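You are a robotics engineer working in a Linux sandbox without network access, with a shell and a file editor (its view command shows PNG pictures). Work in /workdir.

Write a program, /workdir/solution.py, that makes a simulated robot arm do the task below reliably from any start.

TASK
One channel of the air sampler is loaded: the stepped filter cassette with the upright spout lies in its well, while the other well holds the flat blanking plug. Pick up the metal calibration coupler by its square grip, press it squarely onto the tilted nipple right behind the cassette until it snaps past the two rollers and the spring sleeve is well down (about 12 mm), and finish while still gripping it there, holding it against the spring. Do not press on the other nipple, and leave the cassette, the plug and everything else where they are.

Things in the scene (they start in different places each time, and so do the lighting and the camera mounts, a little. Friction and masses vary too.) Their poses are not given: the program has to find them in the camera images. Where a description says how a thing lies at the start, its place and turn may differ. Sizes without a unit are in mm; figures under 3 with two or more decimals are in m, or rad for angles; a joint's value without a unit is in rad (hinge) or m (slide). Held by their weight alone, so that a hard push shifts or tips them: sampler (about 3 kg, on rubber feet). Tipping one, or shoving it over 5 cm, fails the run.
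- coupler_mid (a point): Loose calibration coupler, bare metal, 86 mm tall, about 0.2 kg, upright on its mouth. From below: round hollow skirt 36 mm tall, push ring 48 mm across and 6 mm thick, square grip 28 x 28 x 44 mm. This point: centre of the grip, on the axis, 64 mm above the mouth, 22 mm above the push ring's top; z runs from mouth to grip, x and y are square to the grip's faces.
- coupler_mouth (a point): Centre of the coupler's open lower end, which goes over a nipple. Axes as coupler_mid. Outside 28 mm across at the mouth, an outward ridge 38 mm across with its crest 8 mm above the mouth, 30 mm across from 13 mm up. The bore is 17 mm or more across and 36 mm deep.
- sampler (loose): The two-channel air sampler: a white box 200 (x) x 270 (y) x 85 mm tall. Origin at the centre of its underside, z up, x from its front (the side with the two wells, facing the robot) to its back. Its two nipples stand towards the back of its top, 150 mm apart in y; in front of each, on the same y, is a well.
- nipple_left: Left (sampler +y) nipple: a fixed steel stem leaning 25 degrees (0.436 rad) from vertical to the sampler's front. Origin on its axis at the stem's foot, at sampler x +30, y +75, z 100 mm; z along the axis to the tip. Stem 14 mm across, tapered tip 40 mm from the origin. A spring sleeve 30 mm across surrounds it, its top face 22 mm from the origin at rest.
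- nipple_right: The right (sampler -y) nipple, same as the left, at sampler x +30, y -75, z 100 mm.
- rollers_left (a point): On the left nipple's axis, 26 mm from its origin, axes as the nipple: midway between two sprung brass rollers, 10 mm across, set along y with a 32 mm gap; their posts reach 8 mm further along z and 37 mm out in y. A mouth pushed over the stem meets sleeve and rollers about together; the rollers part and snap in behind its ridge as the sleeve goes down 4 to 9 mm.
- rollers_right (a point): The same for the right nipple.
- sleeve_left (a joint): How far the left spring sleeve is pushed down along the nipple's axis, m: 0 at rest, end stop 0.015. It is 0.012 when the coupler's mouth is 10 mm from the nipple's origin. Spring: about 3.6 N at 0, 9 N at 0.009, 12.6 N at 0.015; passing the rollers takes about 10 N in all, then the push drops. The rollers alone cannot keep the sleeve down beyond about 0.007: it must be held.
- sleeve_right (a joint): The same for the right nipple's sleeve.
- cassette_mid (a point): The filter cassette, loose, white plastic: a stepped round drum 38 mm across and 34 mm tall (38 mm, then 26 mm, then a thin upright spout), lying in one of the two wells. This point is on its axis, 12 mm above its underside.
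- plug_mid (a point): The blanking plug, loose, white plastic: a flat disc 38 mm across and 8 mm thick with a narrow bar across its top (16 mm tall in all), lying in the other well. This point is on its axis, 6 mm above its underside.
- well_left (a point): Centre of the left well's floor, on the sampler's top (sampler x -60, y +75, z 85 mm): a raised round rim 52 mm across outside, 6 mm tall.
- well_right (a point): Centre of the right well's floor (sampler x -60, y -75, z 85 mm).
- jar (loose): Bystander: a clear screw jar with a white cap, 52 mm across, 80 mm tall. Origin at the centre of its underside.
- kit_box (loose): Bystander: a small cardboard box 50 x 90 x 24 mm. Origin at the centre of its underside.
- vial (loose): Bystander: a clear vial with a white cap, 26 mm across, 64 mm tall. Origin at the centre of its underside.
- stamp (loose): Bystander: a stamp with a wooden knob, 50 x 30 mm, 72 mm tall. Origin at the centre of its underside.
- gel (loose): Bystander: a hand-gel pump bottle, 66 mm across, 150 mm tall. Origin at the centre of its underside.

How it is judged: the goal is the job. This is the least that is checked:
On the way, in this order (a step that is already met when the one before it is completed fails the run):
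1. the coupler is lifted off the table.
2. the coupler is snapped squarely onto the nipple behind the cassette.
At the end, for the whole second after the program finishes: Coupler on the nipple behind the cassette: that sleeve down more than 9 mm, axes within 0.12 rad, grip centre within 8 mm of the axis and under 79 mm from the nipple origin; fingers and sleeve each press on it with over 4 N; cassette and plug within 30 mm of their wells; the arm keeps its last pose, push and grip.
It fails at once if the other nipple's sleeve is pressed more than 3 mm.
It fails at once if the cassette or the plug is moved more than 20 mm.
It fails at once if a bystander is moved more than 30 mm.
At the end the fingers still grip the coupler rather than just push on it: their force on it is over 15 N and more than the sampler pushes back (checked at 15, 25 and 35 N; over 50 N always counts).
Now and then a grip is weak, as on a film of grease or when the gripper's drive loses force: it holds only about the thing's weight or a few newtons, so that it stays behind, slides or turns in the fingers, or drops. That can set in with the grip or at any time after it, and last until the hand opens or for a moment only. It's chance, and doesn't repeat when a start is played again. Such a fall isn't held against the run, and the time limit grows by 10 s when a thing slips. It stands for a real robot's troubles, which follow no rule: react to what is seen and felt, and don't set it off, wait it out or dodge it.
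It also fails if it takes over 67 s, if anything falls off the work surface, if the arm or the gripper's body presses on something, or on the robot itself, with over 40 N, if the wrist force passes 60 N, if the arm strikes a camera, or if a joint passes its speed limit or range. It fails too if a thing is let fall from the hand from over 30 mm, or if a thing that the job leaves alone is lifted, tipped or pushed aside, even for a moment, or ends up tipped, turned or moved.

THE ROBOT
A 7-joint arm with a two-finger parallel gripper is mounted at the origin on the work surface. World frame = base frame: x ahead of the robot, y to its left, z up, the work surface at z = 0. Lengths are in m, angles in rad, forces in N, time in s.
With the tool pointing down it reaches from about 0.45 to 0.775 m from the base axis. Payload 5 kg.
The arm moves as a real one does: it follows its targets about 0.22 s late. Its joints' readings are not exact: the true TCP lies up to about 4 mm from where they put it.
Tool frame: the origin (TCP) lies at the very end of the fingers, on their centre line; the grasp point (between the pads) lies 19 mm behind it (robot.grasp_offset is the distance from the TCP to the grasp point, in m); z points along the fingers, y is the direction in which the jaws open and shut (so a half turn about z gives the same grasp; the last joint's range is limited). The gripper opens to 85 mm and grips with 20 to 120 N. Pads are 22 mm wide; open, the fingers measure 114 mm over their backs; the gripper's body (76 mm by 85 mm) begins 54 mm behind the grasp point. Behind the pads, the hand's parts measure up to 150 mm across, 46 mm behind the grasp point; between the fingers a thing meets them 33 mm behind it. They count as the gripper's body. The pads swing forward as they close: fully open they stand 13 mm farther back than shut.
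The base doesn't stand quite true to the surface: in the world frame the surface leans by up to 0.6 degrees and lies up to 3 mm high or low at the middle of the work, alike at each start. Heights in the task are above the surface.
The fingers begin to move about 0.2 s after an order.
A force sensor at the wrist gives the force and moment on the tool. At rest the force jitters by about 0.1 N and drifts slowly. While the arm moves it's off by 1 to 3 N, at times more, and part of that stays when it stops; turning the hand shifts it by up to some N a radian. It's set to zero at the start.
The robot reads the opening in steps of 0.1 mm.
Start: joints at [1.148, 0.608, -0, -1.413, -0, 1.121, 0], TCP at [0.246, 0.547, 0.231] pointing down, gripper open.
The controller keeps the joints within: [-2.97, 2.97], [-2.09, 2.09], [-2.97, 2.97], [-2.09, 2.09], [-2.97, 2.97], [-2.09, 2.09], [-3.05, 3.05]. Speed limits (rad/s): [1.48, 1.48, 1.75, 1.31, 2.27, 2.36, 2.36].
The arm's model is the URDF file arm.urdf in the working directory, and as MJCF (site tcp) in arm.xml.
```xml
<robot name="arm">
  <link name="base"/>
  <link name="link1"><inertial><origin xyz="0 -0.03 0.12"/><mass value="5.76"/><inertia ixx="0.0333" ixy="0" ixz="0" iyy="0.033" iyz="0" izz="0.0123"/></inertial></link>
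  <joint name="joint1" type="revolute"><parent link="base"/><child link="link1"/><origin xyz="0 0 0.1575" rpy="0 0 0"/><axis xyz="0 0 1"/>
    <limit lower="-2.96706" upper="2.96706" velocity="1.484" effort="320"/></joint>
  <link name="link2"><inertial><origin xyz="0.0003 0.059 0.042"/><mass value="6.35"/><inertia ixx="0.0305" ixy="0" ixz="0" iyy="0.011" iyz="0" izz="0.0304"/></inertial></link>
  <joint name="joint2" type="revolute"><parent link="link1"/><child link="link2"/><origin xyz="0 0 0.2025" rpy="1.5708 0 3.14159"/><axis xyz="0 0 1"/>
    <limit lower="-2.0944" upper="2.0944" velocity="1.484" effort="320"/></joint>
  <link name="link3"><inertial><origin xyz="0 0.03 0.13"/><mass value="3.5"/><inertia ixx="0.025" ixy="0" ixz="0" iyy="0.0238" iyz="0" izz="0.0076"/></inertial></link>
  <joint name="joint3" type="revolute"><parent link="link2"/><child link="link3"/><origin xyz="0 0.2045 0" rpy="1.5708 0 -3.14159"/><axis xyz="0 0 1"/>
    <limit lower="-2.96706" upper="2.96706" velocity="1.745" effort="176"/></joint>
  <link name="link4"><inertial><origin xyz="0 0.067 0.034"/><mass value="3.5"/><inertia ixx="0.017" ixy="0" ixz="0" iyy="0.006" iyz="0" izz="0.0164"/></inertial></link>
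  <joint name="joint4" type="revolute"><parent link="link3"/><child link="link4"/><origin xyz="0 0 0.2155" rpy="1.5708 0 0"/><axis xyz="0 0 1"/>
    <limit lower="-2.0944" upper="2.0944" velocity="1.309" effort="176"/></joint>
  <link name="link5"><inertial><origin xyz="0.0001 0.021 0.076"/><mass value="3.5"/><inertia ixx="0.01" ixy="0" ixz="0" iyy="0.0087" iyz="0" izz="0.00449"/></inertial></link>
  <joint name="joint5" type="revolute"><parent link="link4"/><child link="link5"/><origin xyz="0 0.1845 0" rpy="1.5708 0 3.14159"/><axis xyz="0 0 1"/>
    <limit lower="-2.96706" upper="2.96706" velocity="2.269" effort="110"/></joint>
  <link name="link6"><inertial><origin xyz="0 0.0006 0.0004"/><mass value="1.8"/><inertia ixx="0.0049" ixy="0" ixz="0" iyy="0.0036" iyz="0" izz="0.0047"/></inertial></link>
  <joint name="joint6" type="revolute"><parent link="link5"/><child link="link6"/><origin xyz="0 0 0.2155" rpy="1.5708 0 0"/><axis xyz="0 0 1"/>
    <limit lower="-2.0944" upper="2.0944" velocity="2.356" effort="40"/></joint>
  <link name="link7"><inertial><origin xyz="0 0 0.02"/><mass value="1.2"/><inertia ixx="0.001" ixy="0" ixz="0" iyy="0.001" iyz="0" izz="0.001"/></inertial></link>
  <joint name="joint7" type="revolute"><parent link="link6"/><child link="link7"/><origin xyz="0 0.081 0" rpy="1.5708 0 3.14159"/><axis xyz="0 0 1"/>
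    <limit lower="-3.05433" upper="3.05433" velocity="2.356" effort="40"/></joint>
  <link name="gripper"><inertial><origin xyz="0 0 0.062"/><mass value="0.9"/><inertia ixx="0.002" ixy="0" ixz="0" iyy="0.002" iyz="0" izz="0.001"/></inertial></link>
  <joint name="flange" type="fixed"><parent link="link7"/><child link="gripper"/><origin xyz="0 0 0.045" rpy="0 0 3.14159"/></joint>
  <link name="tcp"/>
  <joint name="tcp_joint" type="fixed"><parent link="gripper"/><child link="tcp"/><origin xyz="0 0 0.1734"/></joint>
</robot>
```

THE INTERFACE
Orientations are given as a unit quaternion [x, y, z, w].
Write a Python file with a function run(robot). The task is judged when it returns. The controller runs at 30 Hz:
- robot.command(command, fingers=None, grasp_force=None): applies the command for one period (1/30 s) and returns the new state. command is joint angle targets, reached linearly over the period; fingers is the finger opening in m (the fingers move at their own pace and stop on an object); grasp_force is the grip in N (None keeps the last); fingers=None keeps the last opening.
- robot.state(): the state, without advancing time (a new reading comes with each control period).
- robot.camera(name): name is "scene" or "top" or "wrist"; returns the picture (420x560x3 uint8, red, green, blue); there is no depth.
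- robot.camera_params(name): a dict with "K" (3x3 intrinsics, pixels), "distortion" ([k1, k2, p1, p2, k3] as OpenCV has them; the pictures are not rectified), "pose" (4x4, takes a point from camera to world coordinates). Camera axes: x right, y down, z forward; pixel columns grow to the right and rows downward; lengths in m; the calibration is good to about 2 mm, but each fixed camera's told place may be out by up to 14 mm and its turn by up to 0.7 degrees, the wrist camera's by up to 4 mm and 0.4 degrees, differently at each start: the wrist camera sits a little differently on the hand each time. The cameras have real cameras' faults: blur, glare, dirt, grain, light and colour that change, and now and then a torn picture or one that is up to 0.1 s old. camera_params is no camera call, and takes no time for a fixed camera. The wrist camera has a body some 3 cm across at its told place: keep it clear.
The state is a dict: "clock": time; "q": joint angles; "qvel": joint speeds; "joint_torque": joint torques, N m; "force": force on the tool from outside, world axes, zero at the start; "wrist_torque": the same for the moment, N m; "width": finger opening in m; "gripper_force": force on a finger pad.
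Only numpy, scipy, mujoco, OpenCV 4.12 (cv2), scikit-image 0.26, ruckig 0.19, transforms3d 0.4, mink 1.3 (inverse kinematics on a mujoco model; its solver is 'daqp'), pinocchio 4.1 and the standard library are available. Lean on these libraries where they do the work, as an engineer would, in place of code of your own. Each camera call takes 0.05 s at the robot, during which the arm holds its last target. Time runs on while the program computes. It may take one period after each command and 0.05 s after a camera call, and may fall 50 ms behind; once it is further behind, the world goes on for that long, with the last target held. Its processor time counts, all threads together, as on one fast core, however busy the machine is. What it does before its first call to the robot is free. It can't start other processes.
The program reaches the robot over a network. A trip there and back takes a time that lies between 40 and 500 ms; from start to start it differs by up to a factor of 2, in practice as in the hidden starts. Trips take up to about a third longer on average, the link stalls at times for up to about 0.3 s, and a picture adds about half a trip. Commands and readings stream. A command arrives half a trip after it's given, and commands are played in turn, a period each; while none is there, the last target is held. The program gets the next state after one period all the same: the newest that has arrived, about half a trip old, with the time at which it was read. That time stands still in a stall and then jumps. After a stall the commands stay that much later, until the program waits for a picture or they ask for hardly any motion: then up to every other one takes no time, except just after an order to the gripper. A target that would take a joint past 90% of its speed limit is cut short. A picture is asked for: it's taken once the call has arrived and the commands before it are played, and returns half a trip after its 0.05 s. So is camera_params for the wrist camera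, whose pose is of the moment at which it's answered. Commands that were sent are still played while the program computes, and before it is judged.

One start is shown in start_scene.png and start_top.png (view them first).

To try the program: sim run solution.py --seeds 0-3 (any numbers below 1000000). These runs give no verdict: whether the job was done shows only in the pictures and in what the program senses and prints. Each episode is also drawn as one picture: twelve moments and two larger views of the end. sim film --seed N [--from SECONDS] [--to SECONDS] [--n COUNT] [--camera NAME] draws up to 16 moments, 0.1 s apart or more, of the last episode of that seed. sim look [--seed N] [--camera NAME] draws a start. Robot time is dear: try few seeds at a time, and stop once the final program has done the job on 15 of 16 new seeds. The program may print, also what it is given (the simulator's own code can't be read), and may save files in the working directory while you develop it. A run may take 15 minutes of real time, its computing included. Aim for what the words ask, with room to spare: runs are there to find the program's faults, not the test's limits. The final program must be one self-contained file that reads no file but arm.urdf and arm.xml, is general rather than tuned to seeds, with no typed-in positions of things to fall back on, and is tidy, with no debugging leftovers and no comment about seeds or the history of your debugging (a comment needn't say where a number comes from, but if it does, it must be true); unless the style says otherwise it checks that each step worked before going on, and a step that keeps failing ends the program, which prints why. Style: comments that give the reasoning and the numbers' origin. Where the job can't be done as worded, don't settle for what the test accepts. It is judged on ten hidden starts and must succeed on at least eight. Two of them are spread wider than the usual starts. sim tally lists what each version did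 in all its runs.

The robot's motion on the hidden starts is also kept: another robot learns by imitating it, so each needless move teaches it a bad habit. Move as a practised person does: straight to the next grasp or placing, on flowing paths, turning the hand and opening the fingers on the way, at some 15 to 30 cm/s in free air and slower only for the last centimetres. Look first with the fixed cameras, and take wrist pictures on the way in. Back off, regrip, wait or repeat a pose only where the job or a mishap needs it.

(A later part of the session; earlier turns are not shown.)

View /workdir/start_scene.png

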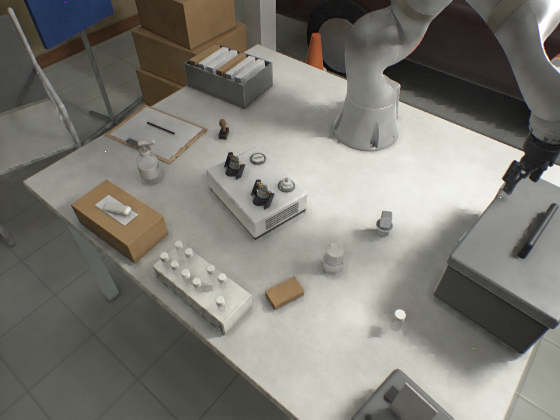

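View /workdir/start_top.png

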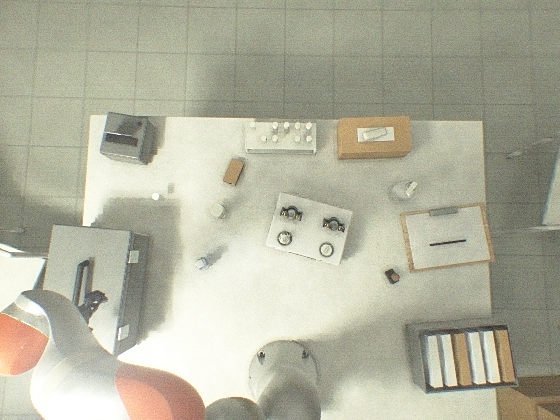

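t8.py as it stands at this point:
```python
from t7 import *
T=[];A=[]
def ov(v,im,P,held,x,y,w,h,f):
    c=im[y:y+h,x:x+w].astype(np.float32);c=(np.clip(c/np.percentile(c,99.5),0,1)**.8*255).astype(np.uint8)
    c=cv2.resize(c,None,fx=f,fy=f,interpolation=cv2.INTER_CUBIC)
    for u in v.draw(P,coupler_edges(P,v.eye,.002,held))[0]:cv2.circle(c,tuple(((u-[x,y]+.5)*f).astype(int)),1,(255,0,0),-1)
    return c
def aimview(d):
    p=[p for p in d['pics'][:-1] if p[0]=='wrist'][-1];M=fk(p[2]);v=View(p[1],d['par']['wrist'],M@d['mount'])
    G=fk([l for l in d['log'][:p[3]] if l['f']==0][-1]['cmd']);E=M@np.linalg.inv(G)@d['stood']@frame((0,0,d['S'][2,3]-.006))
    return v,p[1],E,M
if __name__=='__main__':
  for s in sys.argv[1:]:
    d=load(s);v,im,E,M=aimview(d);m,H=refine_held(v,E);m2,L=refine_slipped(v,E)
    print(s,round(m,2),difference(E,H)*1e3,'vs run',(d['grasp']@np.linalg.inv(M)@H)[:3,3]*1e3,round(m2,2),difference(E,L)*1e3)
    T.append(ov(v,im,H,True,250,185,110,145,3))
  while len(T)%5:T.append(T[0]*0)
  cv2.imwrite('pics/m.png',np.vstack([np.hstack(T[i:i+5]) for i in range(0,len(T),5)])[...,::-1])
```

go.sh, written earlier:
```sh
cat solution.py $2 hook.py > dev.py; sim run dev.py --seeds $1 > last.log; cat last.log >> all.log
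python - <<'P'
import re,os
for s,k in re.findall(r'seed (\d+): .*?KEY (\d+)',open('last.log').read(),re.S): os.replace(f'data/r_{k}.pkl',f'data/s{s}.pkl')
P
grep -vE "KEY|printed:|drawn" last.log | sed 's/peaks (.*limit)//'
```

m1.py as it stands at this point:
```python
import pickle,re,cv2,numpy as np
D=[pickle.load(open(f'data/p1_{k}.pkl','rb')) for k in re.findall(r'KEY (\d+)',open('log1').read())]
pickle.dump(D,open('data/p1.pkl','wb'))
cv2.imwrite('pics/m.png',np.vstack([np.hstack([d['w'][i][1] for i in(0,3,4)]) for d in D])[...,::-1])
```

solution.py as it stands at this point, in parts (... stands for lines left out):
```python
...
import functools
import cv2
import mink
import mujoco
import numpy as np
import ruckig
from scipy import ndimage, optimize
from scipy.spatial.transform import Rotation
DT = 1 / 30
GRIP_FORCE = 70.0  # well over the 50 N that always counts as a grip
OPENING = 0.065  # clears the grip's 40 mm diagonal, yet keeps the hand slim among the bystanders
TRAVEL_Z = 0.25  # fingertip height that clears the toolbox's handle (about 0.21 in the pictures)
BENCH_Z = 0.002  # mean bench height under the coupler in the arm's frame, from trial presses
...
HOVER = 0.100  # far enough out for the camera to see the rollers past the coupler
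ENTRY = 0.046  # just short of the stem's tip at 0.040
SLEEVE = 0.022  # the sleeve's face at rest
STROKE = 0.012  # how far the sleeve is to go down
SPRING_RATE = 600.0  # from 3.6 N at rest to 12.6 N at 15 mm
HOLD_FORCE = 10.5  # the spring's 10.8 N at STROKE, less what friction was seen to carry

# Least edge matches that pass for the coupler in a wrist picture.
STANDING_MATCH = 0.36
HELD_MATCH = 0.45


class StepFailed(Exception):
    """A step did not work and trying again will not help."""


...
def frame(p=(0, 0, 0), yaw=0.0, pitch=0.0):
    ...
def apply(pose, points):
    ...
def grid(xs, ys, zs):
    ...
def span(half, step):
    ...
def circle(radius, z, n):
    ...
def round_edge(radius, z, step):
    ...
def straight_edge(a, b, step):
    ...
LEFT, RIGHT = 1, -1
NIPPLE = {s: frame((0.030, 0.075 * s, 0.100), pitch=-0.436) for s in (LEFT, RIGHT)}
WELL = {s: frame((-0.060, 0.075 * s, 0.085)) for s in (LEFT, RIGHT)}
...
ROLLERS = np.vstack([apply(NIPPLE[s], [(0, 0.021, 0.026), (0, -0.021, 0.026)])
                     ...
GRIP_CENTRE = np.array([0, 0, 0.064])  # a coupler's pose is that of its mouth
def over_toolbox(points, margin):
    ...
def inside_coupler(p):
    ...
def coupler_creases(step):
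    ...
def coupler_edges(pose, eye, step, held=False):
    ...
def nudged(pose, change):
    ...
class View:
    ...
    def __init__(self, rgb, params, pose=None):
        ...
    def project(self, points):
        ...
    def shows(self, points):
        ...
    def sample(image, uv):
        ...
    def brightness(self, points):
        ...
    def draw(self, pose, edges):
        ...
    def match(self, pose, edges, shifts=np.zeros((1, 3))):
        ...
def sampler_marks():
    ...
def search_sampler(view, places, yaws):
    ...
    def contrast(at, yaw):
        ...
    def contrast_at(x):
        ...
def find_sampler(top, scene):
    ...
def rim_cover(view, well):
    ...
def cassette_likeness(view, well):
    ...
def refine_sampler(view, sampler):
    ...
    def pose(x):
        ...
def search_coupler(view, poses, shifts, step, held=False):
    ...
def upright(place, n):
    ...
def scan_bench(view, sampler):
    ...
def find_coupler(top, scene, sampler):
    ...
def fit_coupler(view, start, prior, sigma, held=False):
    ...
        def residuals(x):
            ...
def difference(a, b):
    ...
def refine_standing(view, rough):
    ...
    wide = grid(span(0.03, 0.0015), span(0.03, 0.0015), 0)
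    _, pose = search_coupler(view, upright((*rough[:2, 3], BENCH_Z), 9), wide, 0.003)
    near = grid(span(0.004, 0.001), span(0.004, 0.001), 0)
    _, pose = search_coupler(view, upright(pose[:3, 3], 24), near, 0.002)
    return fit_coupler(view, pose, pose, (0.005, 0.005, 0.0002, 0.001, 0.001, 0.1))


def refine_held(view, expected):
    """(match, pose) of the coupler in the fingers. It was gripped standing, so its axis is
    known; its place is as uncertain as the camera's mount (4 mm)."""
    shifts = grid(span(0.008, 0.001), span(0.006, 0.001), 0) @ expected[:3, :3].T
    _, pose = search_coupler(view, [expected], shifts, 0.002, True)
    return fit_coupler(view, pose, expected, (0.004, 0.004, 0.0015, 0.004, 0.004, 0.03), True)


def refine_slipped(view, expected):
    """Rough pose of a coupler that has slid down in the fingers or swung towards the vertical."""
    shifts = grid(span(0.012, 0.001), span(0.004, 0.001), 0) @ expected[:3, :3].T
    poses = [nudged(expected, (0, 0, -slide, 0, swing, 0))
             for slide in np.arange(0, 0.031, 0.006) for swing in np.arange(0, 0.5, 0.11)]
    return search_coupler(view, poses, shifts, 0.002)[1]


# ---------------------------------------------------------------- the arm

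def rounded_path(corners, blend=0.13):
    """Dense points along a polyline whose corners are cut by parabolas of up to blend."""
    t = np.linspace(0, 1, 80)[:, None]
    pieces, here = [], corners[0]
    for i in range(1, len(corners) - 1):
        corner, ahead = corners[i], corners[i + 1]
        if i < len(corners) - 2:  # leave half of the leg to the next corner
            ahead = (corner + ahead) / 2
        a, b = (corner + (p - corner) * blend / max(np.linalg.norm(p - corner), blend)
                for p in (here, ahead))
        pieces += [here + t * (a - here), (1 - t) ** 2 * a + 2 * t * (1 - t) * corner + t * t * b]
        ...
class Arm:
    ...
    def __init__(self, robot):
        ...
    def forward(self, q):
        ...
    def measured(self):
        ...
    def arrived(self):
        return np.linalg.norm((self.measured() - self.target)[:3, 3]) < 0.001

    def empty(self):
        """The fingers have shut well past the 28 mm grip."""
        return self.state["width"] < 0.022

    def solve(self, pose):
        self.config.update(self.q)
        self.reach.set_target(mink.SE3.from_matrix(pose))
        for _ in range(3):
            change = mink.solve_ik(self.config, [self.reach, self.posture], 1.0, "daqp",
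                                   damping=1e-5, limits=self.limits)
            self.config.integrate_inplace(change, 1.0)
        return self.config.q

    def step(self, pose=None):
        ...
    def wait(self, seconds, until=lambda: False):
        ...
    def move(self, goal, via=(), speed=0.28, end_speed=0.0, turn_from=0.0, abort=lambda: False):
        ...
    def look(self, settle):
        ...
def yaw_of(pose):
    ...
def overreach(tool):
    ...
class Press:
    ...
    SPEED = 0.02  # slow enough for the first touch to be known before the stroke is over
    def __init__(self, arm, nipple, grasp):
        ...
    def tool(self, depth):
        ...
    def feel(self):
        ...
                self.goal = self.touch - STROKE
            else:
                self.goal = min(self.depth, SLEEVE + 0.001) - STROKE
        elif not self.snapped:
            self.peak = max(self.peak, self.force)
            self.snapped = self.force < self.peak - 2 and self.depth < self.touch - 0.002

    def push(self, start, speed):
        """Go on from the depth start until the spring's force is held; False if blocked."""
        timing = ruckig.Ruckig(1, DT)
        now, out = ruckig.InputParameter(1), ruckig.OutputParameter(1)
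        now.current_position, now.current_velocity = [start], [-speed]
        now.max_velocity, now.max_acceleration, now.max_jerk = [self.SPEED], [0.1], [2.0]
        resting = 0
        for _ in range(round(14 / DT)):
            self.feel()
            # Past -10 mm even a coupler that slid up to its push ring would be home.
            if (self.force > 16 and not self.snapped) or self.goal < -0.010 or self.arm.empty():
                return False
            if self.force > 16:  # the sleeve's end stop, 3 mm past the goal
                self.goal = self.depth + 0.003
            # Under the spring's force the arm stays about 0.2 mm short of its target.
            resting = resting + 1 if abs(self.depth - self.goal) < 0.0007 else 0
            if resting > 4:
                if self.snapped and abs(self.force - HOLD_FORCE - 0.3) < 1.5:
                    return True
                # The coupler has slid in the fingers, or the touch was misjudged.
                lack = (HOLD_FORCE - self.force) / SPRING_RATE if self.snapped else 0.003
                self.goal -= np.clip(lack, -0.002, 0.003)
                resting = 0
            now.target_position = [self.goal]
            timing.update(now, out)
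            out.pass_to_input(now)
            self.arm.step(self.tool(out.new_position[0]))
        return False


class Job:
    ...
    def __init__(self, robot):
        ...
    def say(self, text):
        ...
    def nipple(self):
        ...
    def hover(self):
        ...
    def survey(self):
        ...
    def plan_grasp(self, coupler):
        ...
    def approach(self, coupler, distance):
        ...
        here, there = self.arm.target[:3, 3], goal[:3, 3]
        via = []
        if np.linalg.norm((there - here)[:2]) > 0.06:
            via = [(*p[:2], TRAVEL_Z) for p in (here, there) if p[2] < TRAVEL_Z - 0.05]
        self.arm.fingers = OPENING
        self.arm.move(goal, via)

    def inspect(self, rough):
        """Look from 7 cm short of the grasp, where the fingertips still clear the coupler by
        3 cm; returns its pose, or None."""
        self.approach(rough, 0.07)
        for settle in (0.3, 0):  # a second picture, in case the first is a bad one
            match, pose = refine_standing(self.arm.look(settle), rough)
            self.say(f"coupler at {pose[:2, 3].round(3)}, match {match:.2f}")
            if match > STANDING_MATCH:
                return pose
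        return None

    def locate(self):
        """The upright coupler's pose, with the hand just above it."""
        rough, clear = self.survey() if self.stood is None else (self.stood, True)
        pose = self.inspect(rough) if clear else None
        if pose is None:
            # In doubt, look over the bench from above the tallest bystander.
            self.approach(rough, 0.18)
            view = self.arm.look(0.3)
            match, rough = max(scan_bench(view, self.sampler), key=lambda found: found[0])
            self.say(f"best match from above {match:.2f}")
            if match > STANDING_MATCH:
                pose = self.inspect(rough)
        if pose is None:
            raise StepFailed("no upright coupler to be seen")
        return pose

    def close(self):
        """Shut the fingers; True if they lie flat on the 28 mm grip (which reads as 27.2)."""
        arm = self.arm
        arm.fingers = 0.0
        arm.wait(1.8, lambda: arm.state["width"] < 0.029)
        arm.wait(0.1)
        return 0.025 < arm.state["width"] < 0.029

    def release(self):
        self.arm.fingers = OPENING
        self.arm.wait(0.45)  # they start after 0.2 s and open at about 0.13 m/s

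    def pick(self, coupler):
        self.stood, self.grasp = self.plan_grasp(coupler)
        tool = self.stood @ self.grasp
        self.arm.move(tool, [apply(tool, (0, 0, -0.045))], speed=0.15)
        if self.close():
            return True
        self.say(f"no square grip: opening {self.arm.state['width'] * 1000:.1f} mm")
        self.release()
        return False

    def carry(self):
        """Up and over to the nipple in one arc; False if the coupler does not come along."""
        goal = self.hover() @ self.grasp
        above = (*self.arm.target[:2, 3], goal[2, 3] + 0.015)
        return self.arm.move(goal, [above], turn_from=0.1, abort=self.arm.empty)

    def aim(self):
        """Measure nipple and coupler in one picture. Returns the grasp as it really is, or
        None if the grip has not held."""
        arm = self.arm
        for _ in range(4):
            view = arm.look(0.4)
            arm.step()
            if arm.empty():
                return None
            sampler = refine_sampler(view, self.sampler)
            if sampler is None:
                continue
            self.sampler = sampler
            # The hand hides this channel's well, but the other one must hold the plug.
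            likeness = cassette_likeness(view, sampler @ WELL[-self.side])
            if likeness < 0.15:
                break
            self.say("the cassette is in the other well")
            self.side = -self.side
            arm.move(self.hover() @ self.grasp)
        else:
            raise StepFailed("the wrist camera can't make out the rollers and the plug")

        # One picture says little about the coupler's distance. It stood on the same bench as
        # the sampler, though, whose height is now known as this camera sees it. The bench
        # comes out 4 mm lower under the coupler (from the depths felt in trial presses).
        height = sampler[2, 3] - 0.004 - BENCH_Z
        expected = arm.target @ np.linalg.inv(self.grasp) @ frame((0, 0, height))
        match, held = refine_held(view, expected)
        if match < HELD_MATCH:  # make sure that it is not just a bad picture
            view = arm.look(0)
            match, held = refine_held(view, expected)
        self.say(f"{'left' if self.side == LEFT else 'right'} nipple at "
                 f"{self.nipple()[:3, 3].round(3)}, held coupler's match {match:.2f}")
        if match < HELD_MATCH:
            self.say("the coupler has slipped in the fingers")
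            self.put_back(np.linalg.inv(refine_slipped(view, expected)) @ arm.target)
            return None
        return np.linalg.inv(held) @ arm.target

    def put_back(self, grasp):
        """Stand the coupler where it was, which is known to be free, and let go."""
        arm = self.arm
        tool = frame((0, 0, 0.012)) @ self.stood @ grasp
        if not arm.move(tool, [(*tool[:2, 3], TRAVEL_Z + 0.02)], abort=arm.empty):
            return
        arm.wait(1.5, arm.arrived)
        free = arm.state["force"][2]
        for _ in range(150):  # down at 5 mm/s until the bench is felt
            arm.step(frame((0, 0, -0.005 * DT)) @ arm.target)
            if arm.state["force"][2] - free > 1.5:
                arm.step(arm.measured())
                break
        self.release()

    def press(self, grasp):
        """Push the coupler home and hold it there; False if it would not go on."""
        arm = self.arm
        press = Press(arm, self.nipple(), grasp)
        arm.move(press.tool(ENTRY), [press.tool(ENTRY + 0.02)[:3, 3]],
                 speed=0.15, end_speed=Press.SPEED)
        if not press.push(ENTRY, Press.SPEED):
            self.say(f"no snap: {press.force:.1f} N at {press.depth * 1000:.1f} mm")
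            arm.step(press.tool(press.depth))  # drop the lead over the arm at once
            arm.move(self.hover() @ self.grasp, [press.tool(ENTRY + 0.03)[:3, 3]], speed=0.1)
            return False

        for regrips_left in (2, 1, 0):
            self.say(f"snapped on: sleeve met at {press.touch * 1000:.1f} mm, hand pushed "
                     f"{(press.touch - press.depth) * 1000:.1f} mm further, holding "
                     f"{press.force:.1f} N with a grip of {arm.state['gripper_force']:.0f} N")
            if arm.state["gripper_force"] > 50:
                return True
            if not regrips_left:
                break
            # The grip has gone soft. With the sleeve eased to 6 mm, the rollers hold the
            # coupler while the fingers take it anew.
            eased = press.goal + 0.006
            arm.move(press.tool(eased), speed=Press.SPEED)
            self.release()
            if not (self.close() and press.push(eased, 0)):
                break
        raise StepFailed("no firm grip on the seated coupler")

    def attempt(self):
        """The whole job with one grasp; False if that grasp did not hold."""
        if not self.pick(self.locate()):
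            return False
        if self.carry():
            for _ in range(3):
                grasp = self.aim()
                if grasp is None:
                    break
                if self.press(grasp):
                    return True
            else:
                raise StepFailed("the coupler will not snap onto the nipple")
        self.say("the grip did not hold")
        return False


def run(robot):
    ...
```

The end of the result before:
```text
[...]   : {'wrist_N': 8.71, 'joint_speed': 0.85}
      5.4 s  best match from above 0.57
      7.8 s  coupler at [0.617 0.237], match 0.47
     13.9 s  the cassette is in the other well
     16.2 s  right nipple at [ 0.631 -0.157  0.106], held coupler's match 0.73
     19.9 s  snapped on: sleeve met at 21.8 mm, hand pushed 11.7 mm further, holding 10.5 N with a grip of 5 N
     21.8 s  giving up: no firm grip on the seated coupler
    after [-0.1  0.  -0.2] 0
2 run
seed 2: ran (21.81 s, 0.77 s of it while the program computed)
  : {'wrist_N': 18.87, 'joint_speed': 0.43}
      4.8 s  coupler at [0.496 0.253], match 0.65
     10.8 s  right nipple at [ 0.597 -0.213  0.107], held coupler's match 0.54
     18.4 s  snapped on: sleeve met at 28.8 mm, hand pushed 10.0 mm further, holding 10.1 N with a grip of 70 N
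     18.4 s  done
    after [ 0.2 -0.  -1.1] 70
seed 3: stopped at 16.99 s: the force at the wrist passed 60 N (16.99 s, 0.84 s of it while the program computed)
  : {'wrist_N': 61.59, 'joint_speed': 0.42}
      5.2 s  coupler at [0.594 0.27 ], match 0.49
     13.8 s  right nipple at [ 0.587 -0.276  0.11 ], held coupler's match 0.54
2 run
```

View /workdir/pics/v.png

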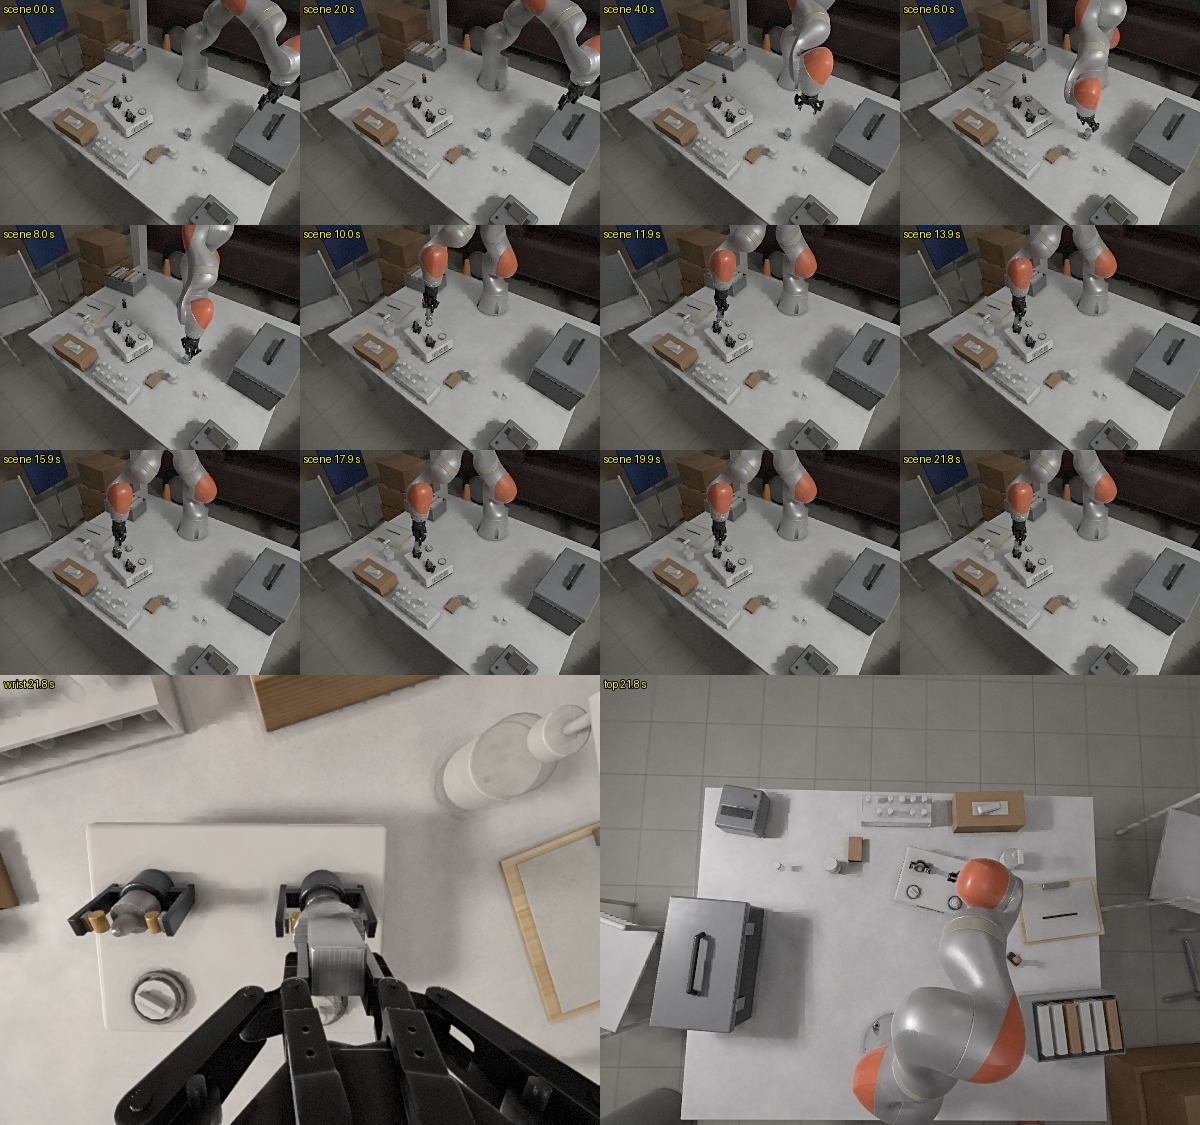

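```bash
cd /workdir; ls data/s*.pkl; cat > t12.py <<'E'
from t8 import *
T=[]
for s in [2,3,1]+list(range(6,16)):
    try:d=load(s)
    except: continue
    if s==3:d['pics'].append(None)
    v,im,E,M=aimview(d)
    if s in(2,3):E=E@np.linalg.inv(nudged(np.eye(4),(0,0,-.008,0,.3,0)))
    m,H=refine_held(v,E);e=coupler_edges(H,v.eye,.002,True)
    parts=np.array([v.match(H,e[k])[0] for k in(e[:,2]<.01,e[:,2]==.036,e[:,2]>.08)])
    sh=grid(span(.006,.001),span(.005,.001),0)@E[:3,:3].T
    tab=np.array([[search_coupler(v,[nudged(E,(-.45*sl,0,-sl,0,sw,0))],sh,.002)[0] for sw in np.arange(0,.45,.075)] for sl in (-.002,.002,.006,.01,.014,.018,.024)])
    print(s,round(m,2),parts,difference(E,H)[:3]*1e3,'swing',tab.max(0),'slide',tab.max(1))
    if s in(2,3):T+=[ov(v,im,P,h,230,140,150,200,3) for P,h in((H,1),(refine_slipped(v,E),0))];print(difference(E,refine_slipped(v,E)))
cv2.imwrite('pics/m.png',np.hstack(T)[...,::-1])
E
python t12.py
```

View /workdir/pics/m.png

```text
data/s0.pkl
data/s1.pkl
data/s10.pkl
data/s11.pkl
data/s12.pkl
data/s13.pkl
data/s14.pkl
data/s15.pkl
data/s2.pkl
data/s3.pkl
data/s6.pkl
data/s7.pkl
data/s8.pkl
data/s9.pkl
data/starts.pkl
2 0.54 [0.58 0.63 0.05] [-8.4   0.25  0.62] swing [0.43 0.46 0.5  0.55 0.54 0.47] slide [0.53 0.53 0.54 0.55 0.54 0.51 0.5 ]
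[-0.   -0.   -0.01  0.    0.22  0.  ]
3 0.55 [0.58 0.66 0.05] [-8.17  0.26  0.74] swing [0.42 0.45 0.48 0.5  0.49 0.49] slide [0.45 0.45 0.48 0.49 0.5  0.48 0.44]
[-0.01  0.   -0.01  0.    0.44  0.  ]
1 0.73 [0.61 0.87 0.87] [-0.95  2.69  1.2 ] swing [0.58 0.52 0.5  0.51 0.49 0.51] slide [0.58 0.56 0.54 0.52 0.51 0.51 0.51]
6 0.8 [0.87 0.61 0.98] [ 1.27 -0.05 -0.41] swing [0.51 0.48 0.45 0.46 0.44 0.45] slide [0.48 0.51 0.51 0.51 0.49 0.43 0.39]
7 0.83 [0.91 0.64 0.99] [-1.49  1.88  0.39] swing [0.58 0.52 0.51 0.48 0.51 0.5 ] slide [0.56 0.58 0.56 0.51 0.5  0.47 0.42]
8 0.7 [0.66 0.67 0.99] [-0.5   3.04  0.48] swing [0.57 0.5  0.48 0.49 0.48 0.5 ] slide [0.56 0.57 0.53 0.51 0.46 0.46 0.45]
9 0.69 [0.52 0.86 0.99] [-0.24 -0.63 -1.01] swing [0.43 0.44 0.38 0.37 0.35 0.35] slide [0.44 0.43 0.43 0.41 0.36 0.34 0.32]
10 0.84 [0.89 0.71 0.99] [-3.65  3.72 -0.75] swing [0.57 0.53 0.51 0.49 0.5  0.51] slide [0.55 0.57 0.56 0.56 0.55 0.46 0.38]
11 0.66 [0.57 0.68 0.99] [-0.02  0.84 -0.08] swing [0.49 0.45 0.44 0.43 0.43 0.45] slide [0.47 0.49 0.48 0.44 0.45 0.42 0.35]
12 0.66 [0.46 0.92 0.89] [-0.94  0.83 -0.82] swing [0.47 0.46 0.44 0.43 0.48 0.45] slide [0.43 0.47 0.48 0.47 0.47 0.46 0.45]
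13 0.8 [0.76 0.8  0.99] [-1.1  -0.64 -0.63] swing [0.47 0.45 0.42 0.41 0.43 0.42] slide [0.46 0.45 0.47 0.44 0.42 0.38 0.31]
14 0.68 [0.47 0.92 0.99] [-0.85 -0.63  0.82] swing [0.58 0.52 0.54 0.52 0.48 0.48] slide [0.58 0.57 0.53 0.48 0.48 0.47 0.47]
15 0.74 [0.6  0.89 0.95] [ 1.38  3.7  -0.3 ] swing [0.46 0.46 0.4  0.37 0.34 0.34] slide [0.46 0.45 0.41 0.38 0.34 0.33 0.34]
```

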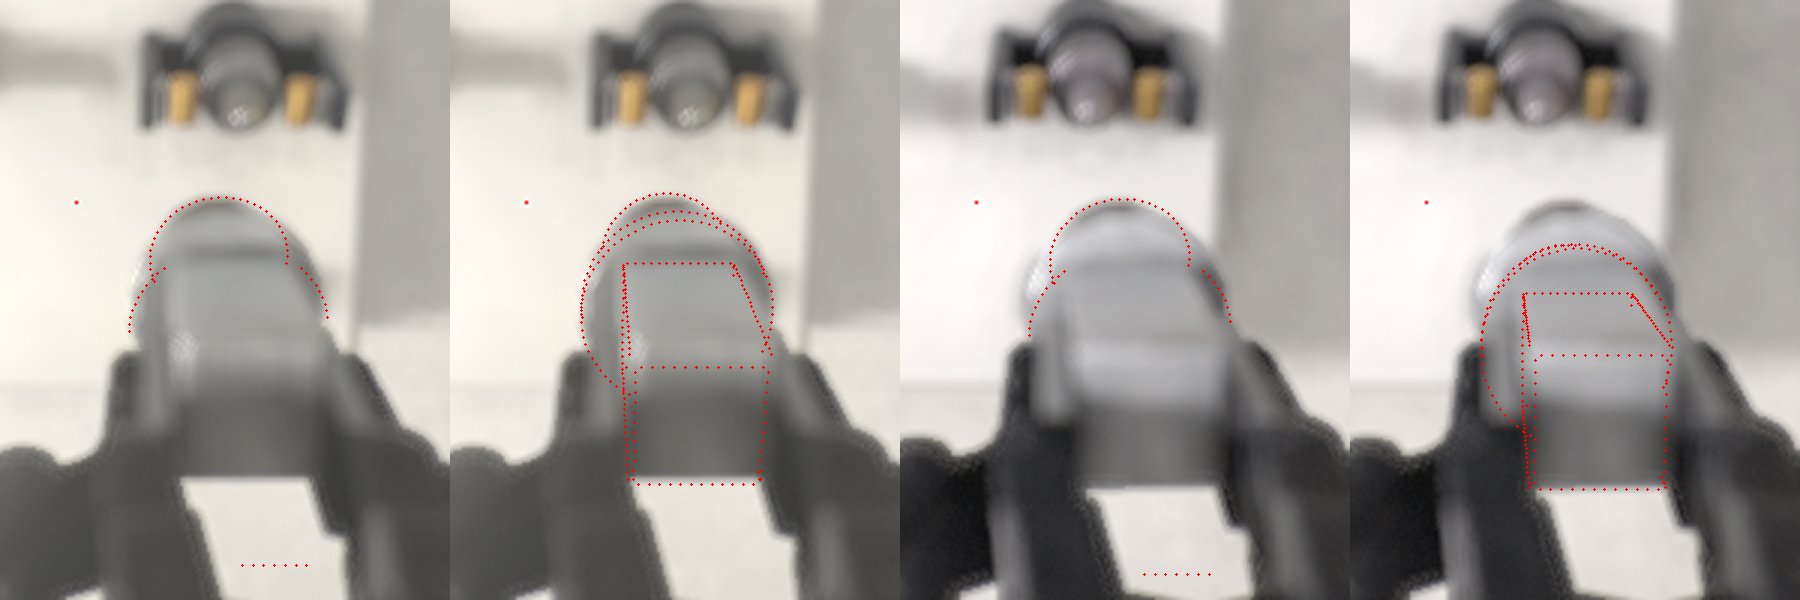

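```bash
cd /workdir; python - <<'E'
s=open('solution.py').read()
def rep(a,b):
    global s
    assert s.count(a)==1,(a,s.count(a));s=s.replace(a,b)
def between(a,b,new):
    global s
    i=s.index(a);j=s.index(b,i);s=s[:i]+new+s[j:]
between("def refine_held","# ---------------------------------------------------------------- the arm",'''def refine_held(view, expected):
    """(slipped, pose) of the coupler in the fingers. The pose is rough if it has slipped."""
    # It was gripped standing, so its axis is known; its place is as uncertain as the
    # camera's mount (4 mm).
    shifts = grid(span(0.006, 0.001), span(0.005, 0.001), 0) @ expected[:3, :3].T
    _, pose = search_coupler(view, [expected], shifts, 0.002, held=True)
    sigma = (0.004, 0.004, 0.0015, 0.004, 0.004, 0.03)
    match, pose = fit_coupler(view, pose, expected, sigma, held=True)

    # Arcs fit almost any round outline, but after a slip the top edge no longer fits too.
    edges = coupler_edges(pose, view.eye, 0.002, held=True)
    if min(match, view.match(pose, edges[edges[:, 2] > 0.08])[0]) > HELD_MATCH:
        return False, pose

    # Its weight would slide it straight down and swing it towards the vertical.
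    slips = [frame((0, 0, -slide)) @ nudged(expected, (0, 0, 0, 0, swing, 0))
             for slide in np.arange(0, 0.031, 0.005) for swing in np.arange(0, 0.44, 0.07)]
    loose_match, loose = search_coupler(view, slips, shifts, 0.002)
    firm_match, _ = search_coupler(view, [expected], shifts, 0.002)
    slipped = match < HELD_MATCH or loose_match > firm_match + 0.02
    return slipped, loose if slipped else pose


''')
between("    def aim(self)","    def put_back",'''    def aim(self):
        """Measure nipple and coupler in one picture. Returns the grasp as it really is, or
        None if the grip has not held."""
        arm = self.arm
        settle, doubted = 0.4, False
        for _ in range(6):
            view, settle = arm.look(settle), 0
            arm.step()
            if arm.empty():
                return None
            sampler = refine_sampler(view, self.sampler)
            if sampler is None:
                continue
            self.sampler = sampler

            # The hand hides this channel's well, but the other one must hold the plug.
            # In trials plugs scored under 0.07 and cassettes over 0.24.
            if cassette_likeness(view, sampler @ WELL[-self.side]) > 0.15:
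                self.say("the cassette is in the other well")
                self.side, settle = -self.side, 0.4
                arm.move(self.hover() @ self.grasp)
                continue

            # One picture says little about the coupler's distance. It stood on the same bench
            # as the sampler, though, whose height is now known as this camera sees it. The
            # bench comes out 4 mm lower under the coupler (from depths felt in trial presses).
            height = sampler[2, 3] - 0.004 - BENCH_Z
            expected = arm.target @ np.linalg.inv(self.grasp) @ frame((0, 0, height))
            slipped, held = refine_held(view, expected)
            grasp = np.linalg.inv(held) @ arm.target
            if not slipped:
                self.say(f"{'left' if self.side == LEFT else 'right'} nipple at "
                         f"{self.nipple()[:3, 3].round(3)}")
                return grasp
            if doubted:  # a second picture agrees, so it is not just a bad one
                self.say("the coupler has slipped in the fingers")
                self.put_back(grasp)
                return None
            doubted = True
        raise StepFailed("the wrist camera can't make out the rollers and the plug")

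''')
rep("HELD_MATCH = 0.45","HELD_MATCH = 0.40")
rep("tool = frame((0, 0, 0.012)) @ self.stood @ grasp","tool = frame((0, 0, 0.015)) @ self.stood @ grasp  # the slide is known only roughly")
rep("for _ in range(150):  # down","for _ in range(round(6 / DT)):  # down")
between("    def locate(self)","    def carry(self)",'''    def locate(self):
        """The upright coupler's pose, with the hand just above it."""
        rough, clear = self.survey() if self.stood is None else (self.stood, True)
        if clear and (pose := self.inspect(rough, EXPECTED_MATCH)) is not None:
            return pose
        # In doubt, look over the bench from above the tallest bystander.
        self.approach(rough, 0.18)
        found = [(match - 0.4 * np.linalg.norm((pose - rough)[:2, 3]), pose)  # near ones first
                 for match, pose in scan_bench(self.arm.look(0.3), self.sampler)]
        for score, guess in sorted(found, key=lambda f: -f[0])[:2]:
            if score > 0.25 and (pose := self.inspect(guess, STRANGER_MATCH)) is not None:
                return pose
        raise StepFailed("no upright coupler to be seen")

    def close(self):
        """Shut the fingers; True if they lie flat on the 28 mm grip (which reads as 27.2).
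        If they squeeze too weakly, they take it once more."""
        arm = self.arm
        for again in (True, False):
            arm.fingers = 0.0
            if arm.wait(2.0, arm.gripping):
                arm.wait(0.1)  # a slightly turned grip is still swinging square
                return not arm.empty() and arm.state["width"] < 0.029
            if again:
                self.release()
        return False

    def release(self):
        arm = self.arm
        arm.fingers = OPENING
        if not arm.wait(3.0, lambda: arm.state["width"] > 0.045):
            raise StepFailed("the fingers do not open")

    def pick(self, coupler):
        self.stood, self.grasp = self.plan_grasp(coupler)
        tool = self.stood @ self.grasp
        self.arm.move(tool, [apply(tool, (0, 0, -0.045))], speed=0.15)
        if self.close():
            return True
        self.say(f"no firm, square grip: opening {self.arm.state['width'] * 1000:.1f} mm")
        self.release()
        return False

''')
rep("def inspect(self, rough):","def inspect(self, rough, least):");rep("if match > STANDING_MATCH:","if match > least:")
between("# Least edge matches","HELD_MATCH",'''# Least edge matches that pass for the coupler in a wrist picture. In trials the standing
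# coupler scored 0.41 to 0.68, other things up to 0.40, and the held coupler over 0.6.
EXPECTED_MATCH = 0.35  # where it is known to stand
STRANGER_MATCH = 0.41  # anywhere else
''')
rep('''    def solve(self''','''    def gripping(self):
        return self.state["gripper_force"] > 50

    def solve(self''')
rep('''            # Past -10 mm even a coupler that slid up to its push ring would be home.
            if (self.force > 16 and not self.snapped) or self.goal < -0.010 or self.arm.empty():
''','''            blocked = not self.snapped and self.force > (9 if self.touch is None else 16)
            # Past -10 mm even a coupler that slid up to its push ring would be home.
            if blocked or self.goal < -0.010 or self.arm.empty():
''')
rep('''    def push(self, start''','''    def slid(self):
        """Did the hand travel as it would not have with the coupler fast in the fingers?"""
        return (abs(self.touch - self.goal - STROKE) > 0.0035 or abs(self.touch - SLEEVE) > 0.005
                or abs(self.aside).max() > 0.004)

    def push(self, start''')
between("        for regrips_left in","    def attempt",'''        for regrips in range(3):
            self.say(f"snapped on: sleeve met at {press.touch * 1000:.1f} mm, hand pushed "
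                     f"{(press.touch - press.depth) * 1000:.1f} mm further, holding "
                     f"{press.force:.1f} N with a grip of {arm.state['gripper_force']:.0f} N")
            if arm.gripping() and (regrips or not press.slid()):
                return True
            if regrips == 2:
                break
            # With the sleeve eased to 6 mm, the rollers hold the coupler and the sleeve
            # squares it while the fingers take it anew.
            self.say("the grip has given way: gripping anew")
            eased = press.goal + 0.006
            arm.move(press.tool(eased), speed=Press.SPEED)
            self.release()
            if not (self.close() and press.push(eased, 0)):
                break
        raise StepFailed("no firm grip on the seated coupler")

''')
rep('''        self.say("the grip did not hold")
''','''        self.say("the grip did not hold: fetching the coupler again")
''')
open('solution.py','w').write(s)
E
cat > f3.py <<'E'

# fault: the first time the coupler stays behind and the fingers shut on air
_cl=Job.close;_n=[0];_st=Arm.step
def _close(s):
    _n[0]+=1
    if _n[0]>1:return _cl(s)
    s.arm.fingers=.04;s.arm.wait(.8);s.arm.trap=True;return True
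def _step(s,pose=None):
    if getattr(s,'trap',0) and s.target[2,3]>.1:s.fingers=0.;s.trap=False
    _st(s,pose)
Job.close=_close;Arm.step=_step
E
bash go.sh 0-1 f1.py; bash go.sh 4 f3.py; bash go.sh 2-3 f2.py;  cp $(grep "seed 3 drawn" last.log | awk '{print $NF}') pics/v.png
```

View /workdir/pics/v.png

```text
seed 0: ran (26.67 s, 0.92 s of it while the program computed)
  : {'wrist_N': 9.14, 'joint_speed': 0.59}
      7.5 s  coupler at [0.443 0.283], match 0.44
     16.8 s  the cassette is in the other well
     19.1 s  right nipple at [ 0.647 -0.271  0.109]
     22.8 s  snapped on: sleeve met at 21.7 mm, hand pushed 11.7 mm further, holding 10.2 N with a grip of 69 N
     22.8 s  done
    after [ 0.1  0.  -0. ] 69
seed 1: ran (26.43 s, 0.91 s of it while the program computed)
  : {'wrist_N': 8.22, 'joint_speed': 0.85}
      7.8 s  coupler at [0.617 0.238], match 0.47
     16.5 s  the cassette is in the other well
     18.9 s  right nipple at [ 0.631 -0.157  0.107]
     22.6 s  snapped on: sleeve met at 21.3 mm, hand pushed 11.7 mm further, holding 10.2 N with a grip of 76 N
     22.6 s  done
    after [-0.   0.1  0.2] 76
2 run
seed 4: ran (24.11 s, 0.77 s of it while the program computed)
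  : {'wrist_N': 7.98, 'joint_speed': 0.37}
      4.0 s  coupler at [0.451 0.316], match 0.45
      9.8 s  the grip did not hold: fetching the coupler again
     11.6 s  coupler at [0.454 0.314], match 0.64
     17.5 s  right nipple at [ 0.579 -0.117  0.103]
     20.8 s  snapped on: sleeve met at 22.4 mm, hand pushed 11.7 mm further, holding 10.1 N with a grip of 70 N
     20.8 s  done
    after [0.1 0.  0.2] 70
1 run
seed 2: stopped at 18.72 s: the force at the wrist passed 60 N (18.72 s, 0.95 s of it while the program computed)
  : {'wrist_N': 60.92, 'joint_speed': 0.42}
      4.8 s  coupler at [0.496 0.253], match 0.65
     11.5 s  the coupler has slipped in the fingers
seed 3: ran (40.32 s, 0.92 s of it while the program computed)
  : {'wrist_N': 43.33, 'joint_speed': 0.43}
      5.2 s  coupler at [0.594 0.27 ], match 0.50
     14.7 s  the coupler has slipped in the fingers
     24.5 s  the grip did not hold: fetching the coupler again
     25.7 s  coupler at [0.595 0.271], match 0.59
     32.8 s  right nipple at [ 0.587 -0.276  0.11 ]
     36.4 s  snapped on: sleeve met at 22.2 mm, hand pushed 11.7 mm further, holding 9.8 N with a grip of 69 N
     36.4 s  done
    after [ 0.  -0.   0.2] 69
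2 run
```

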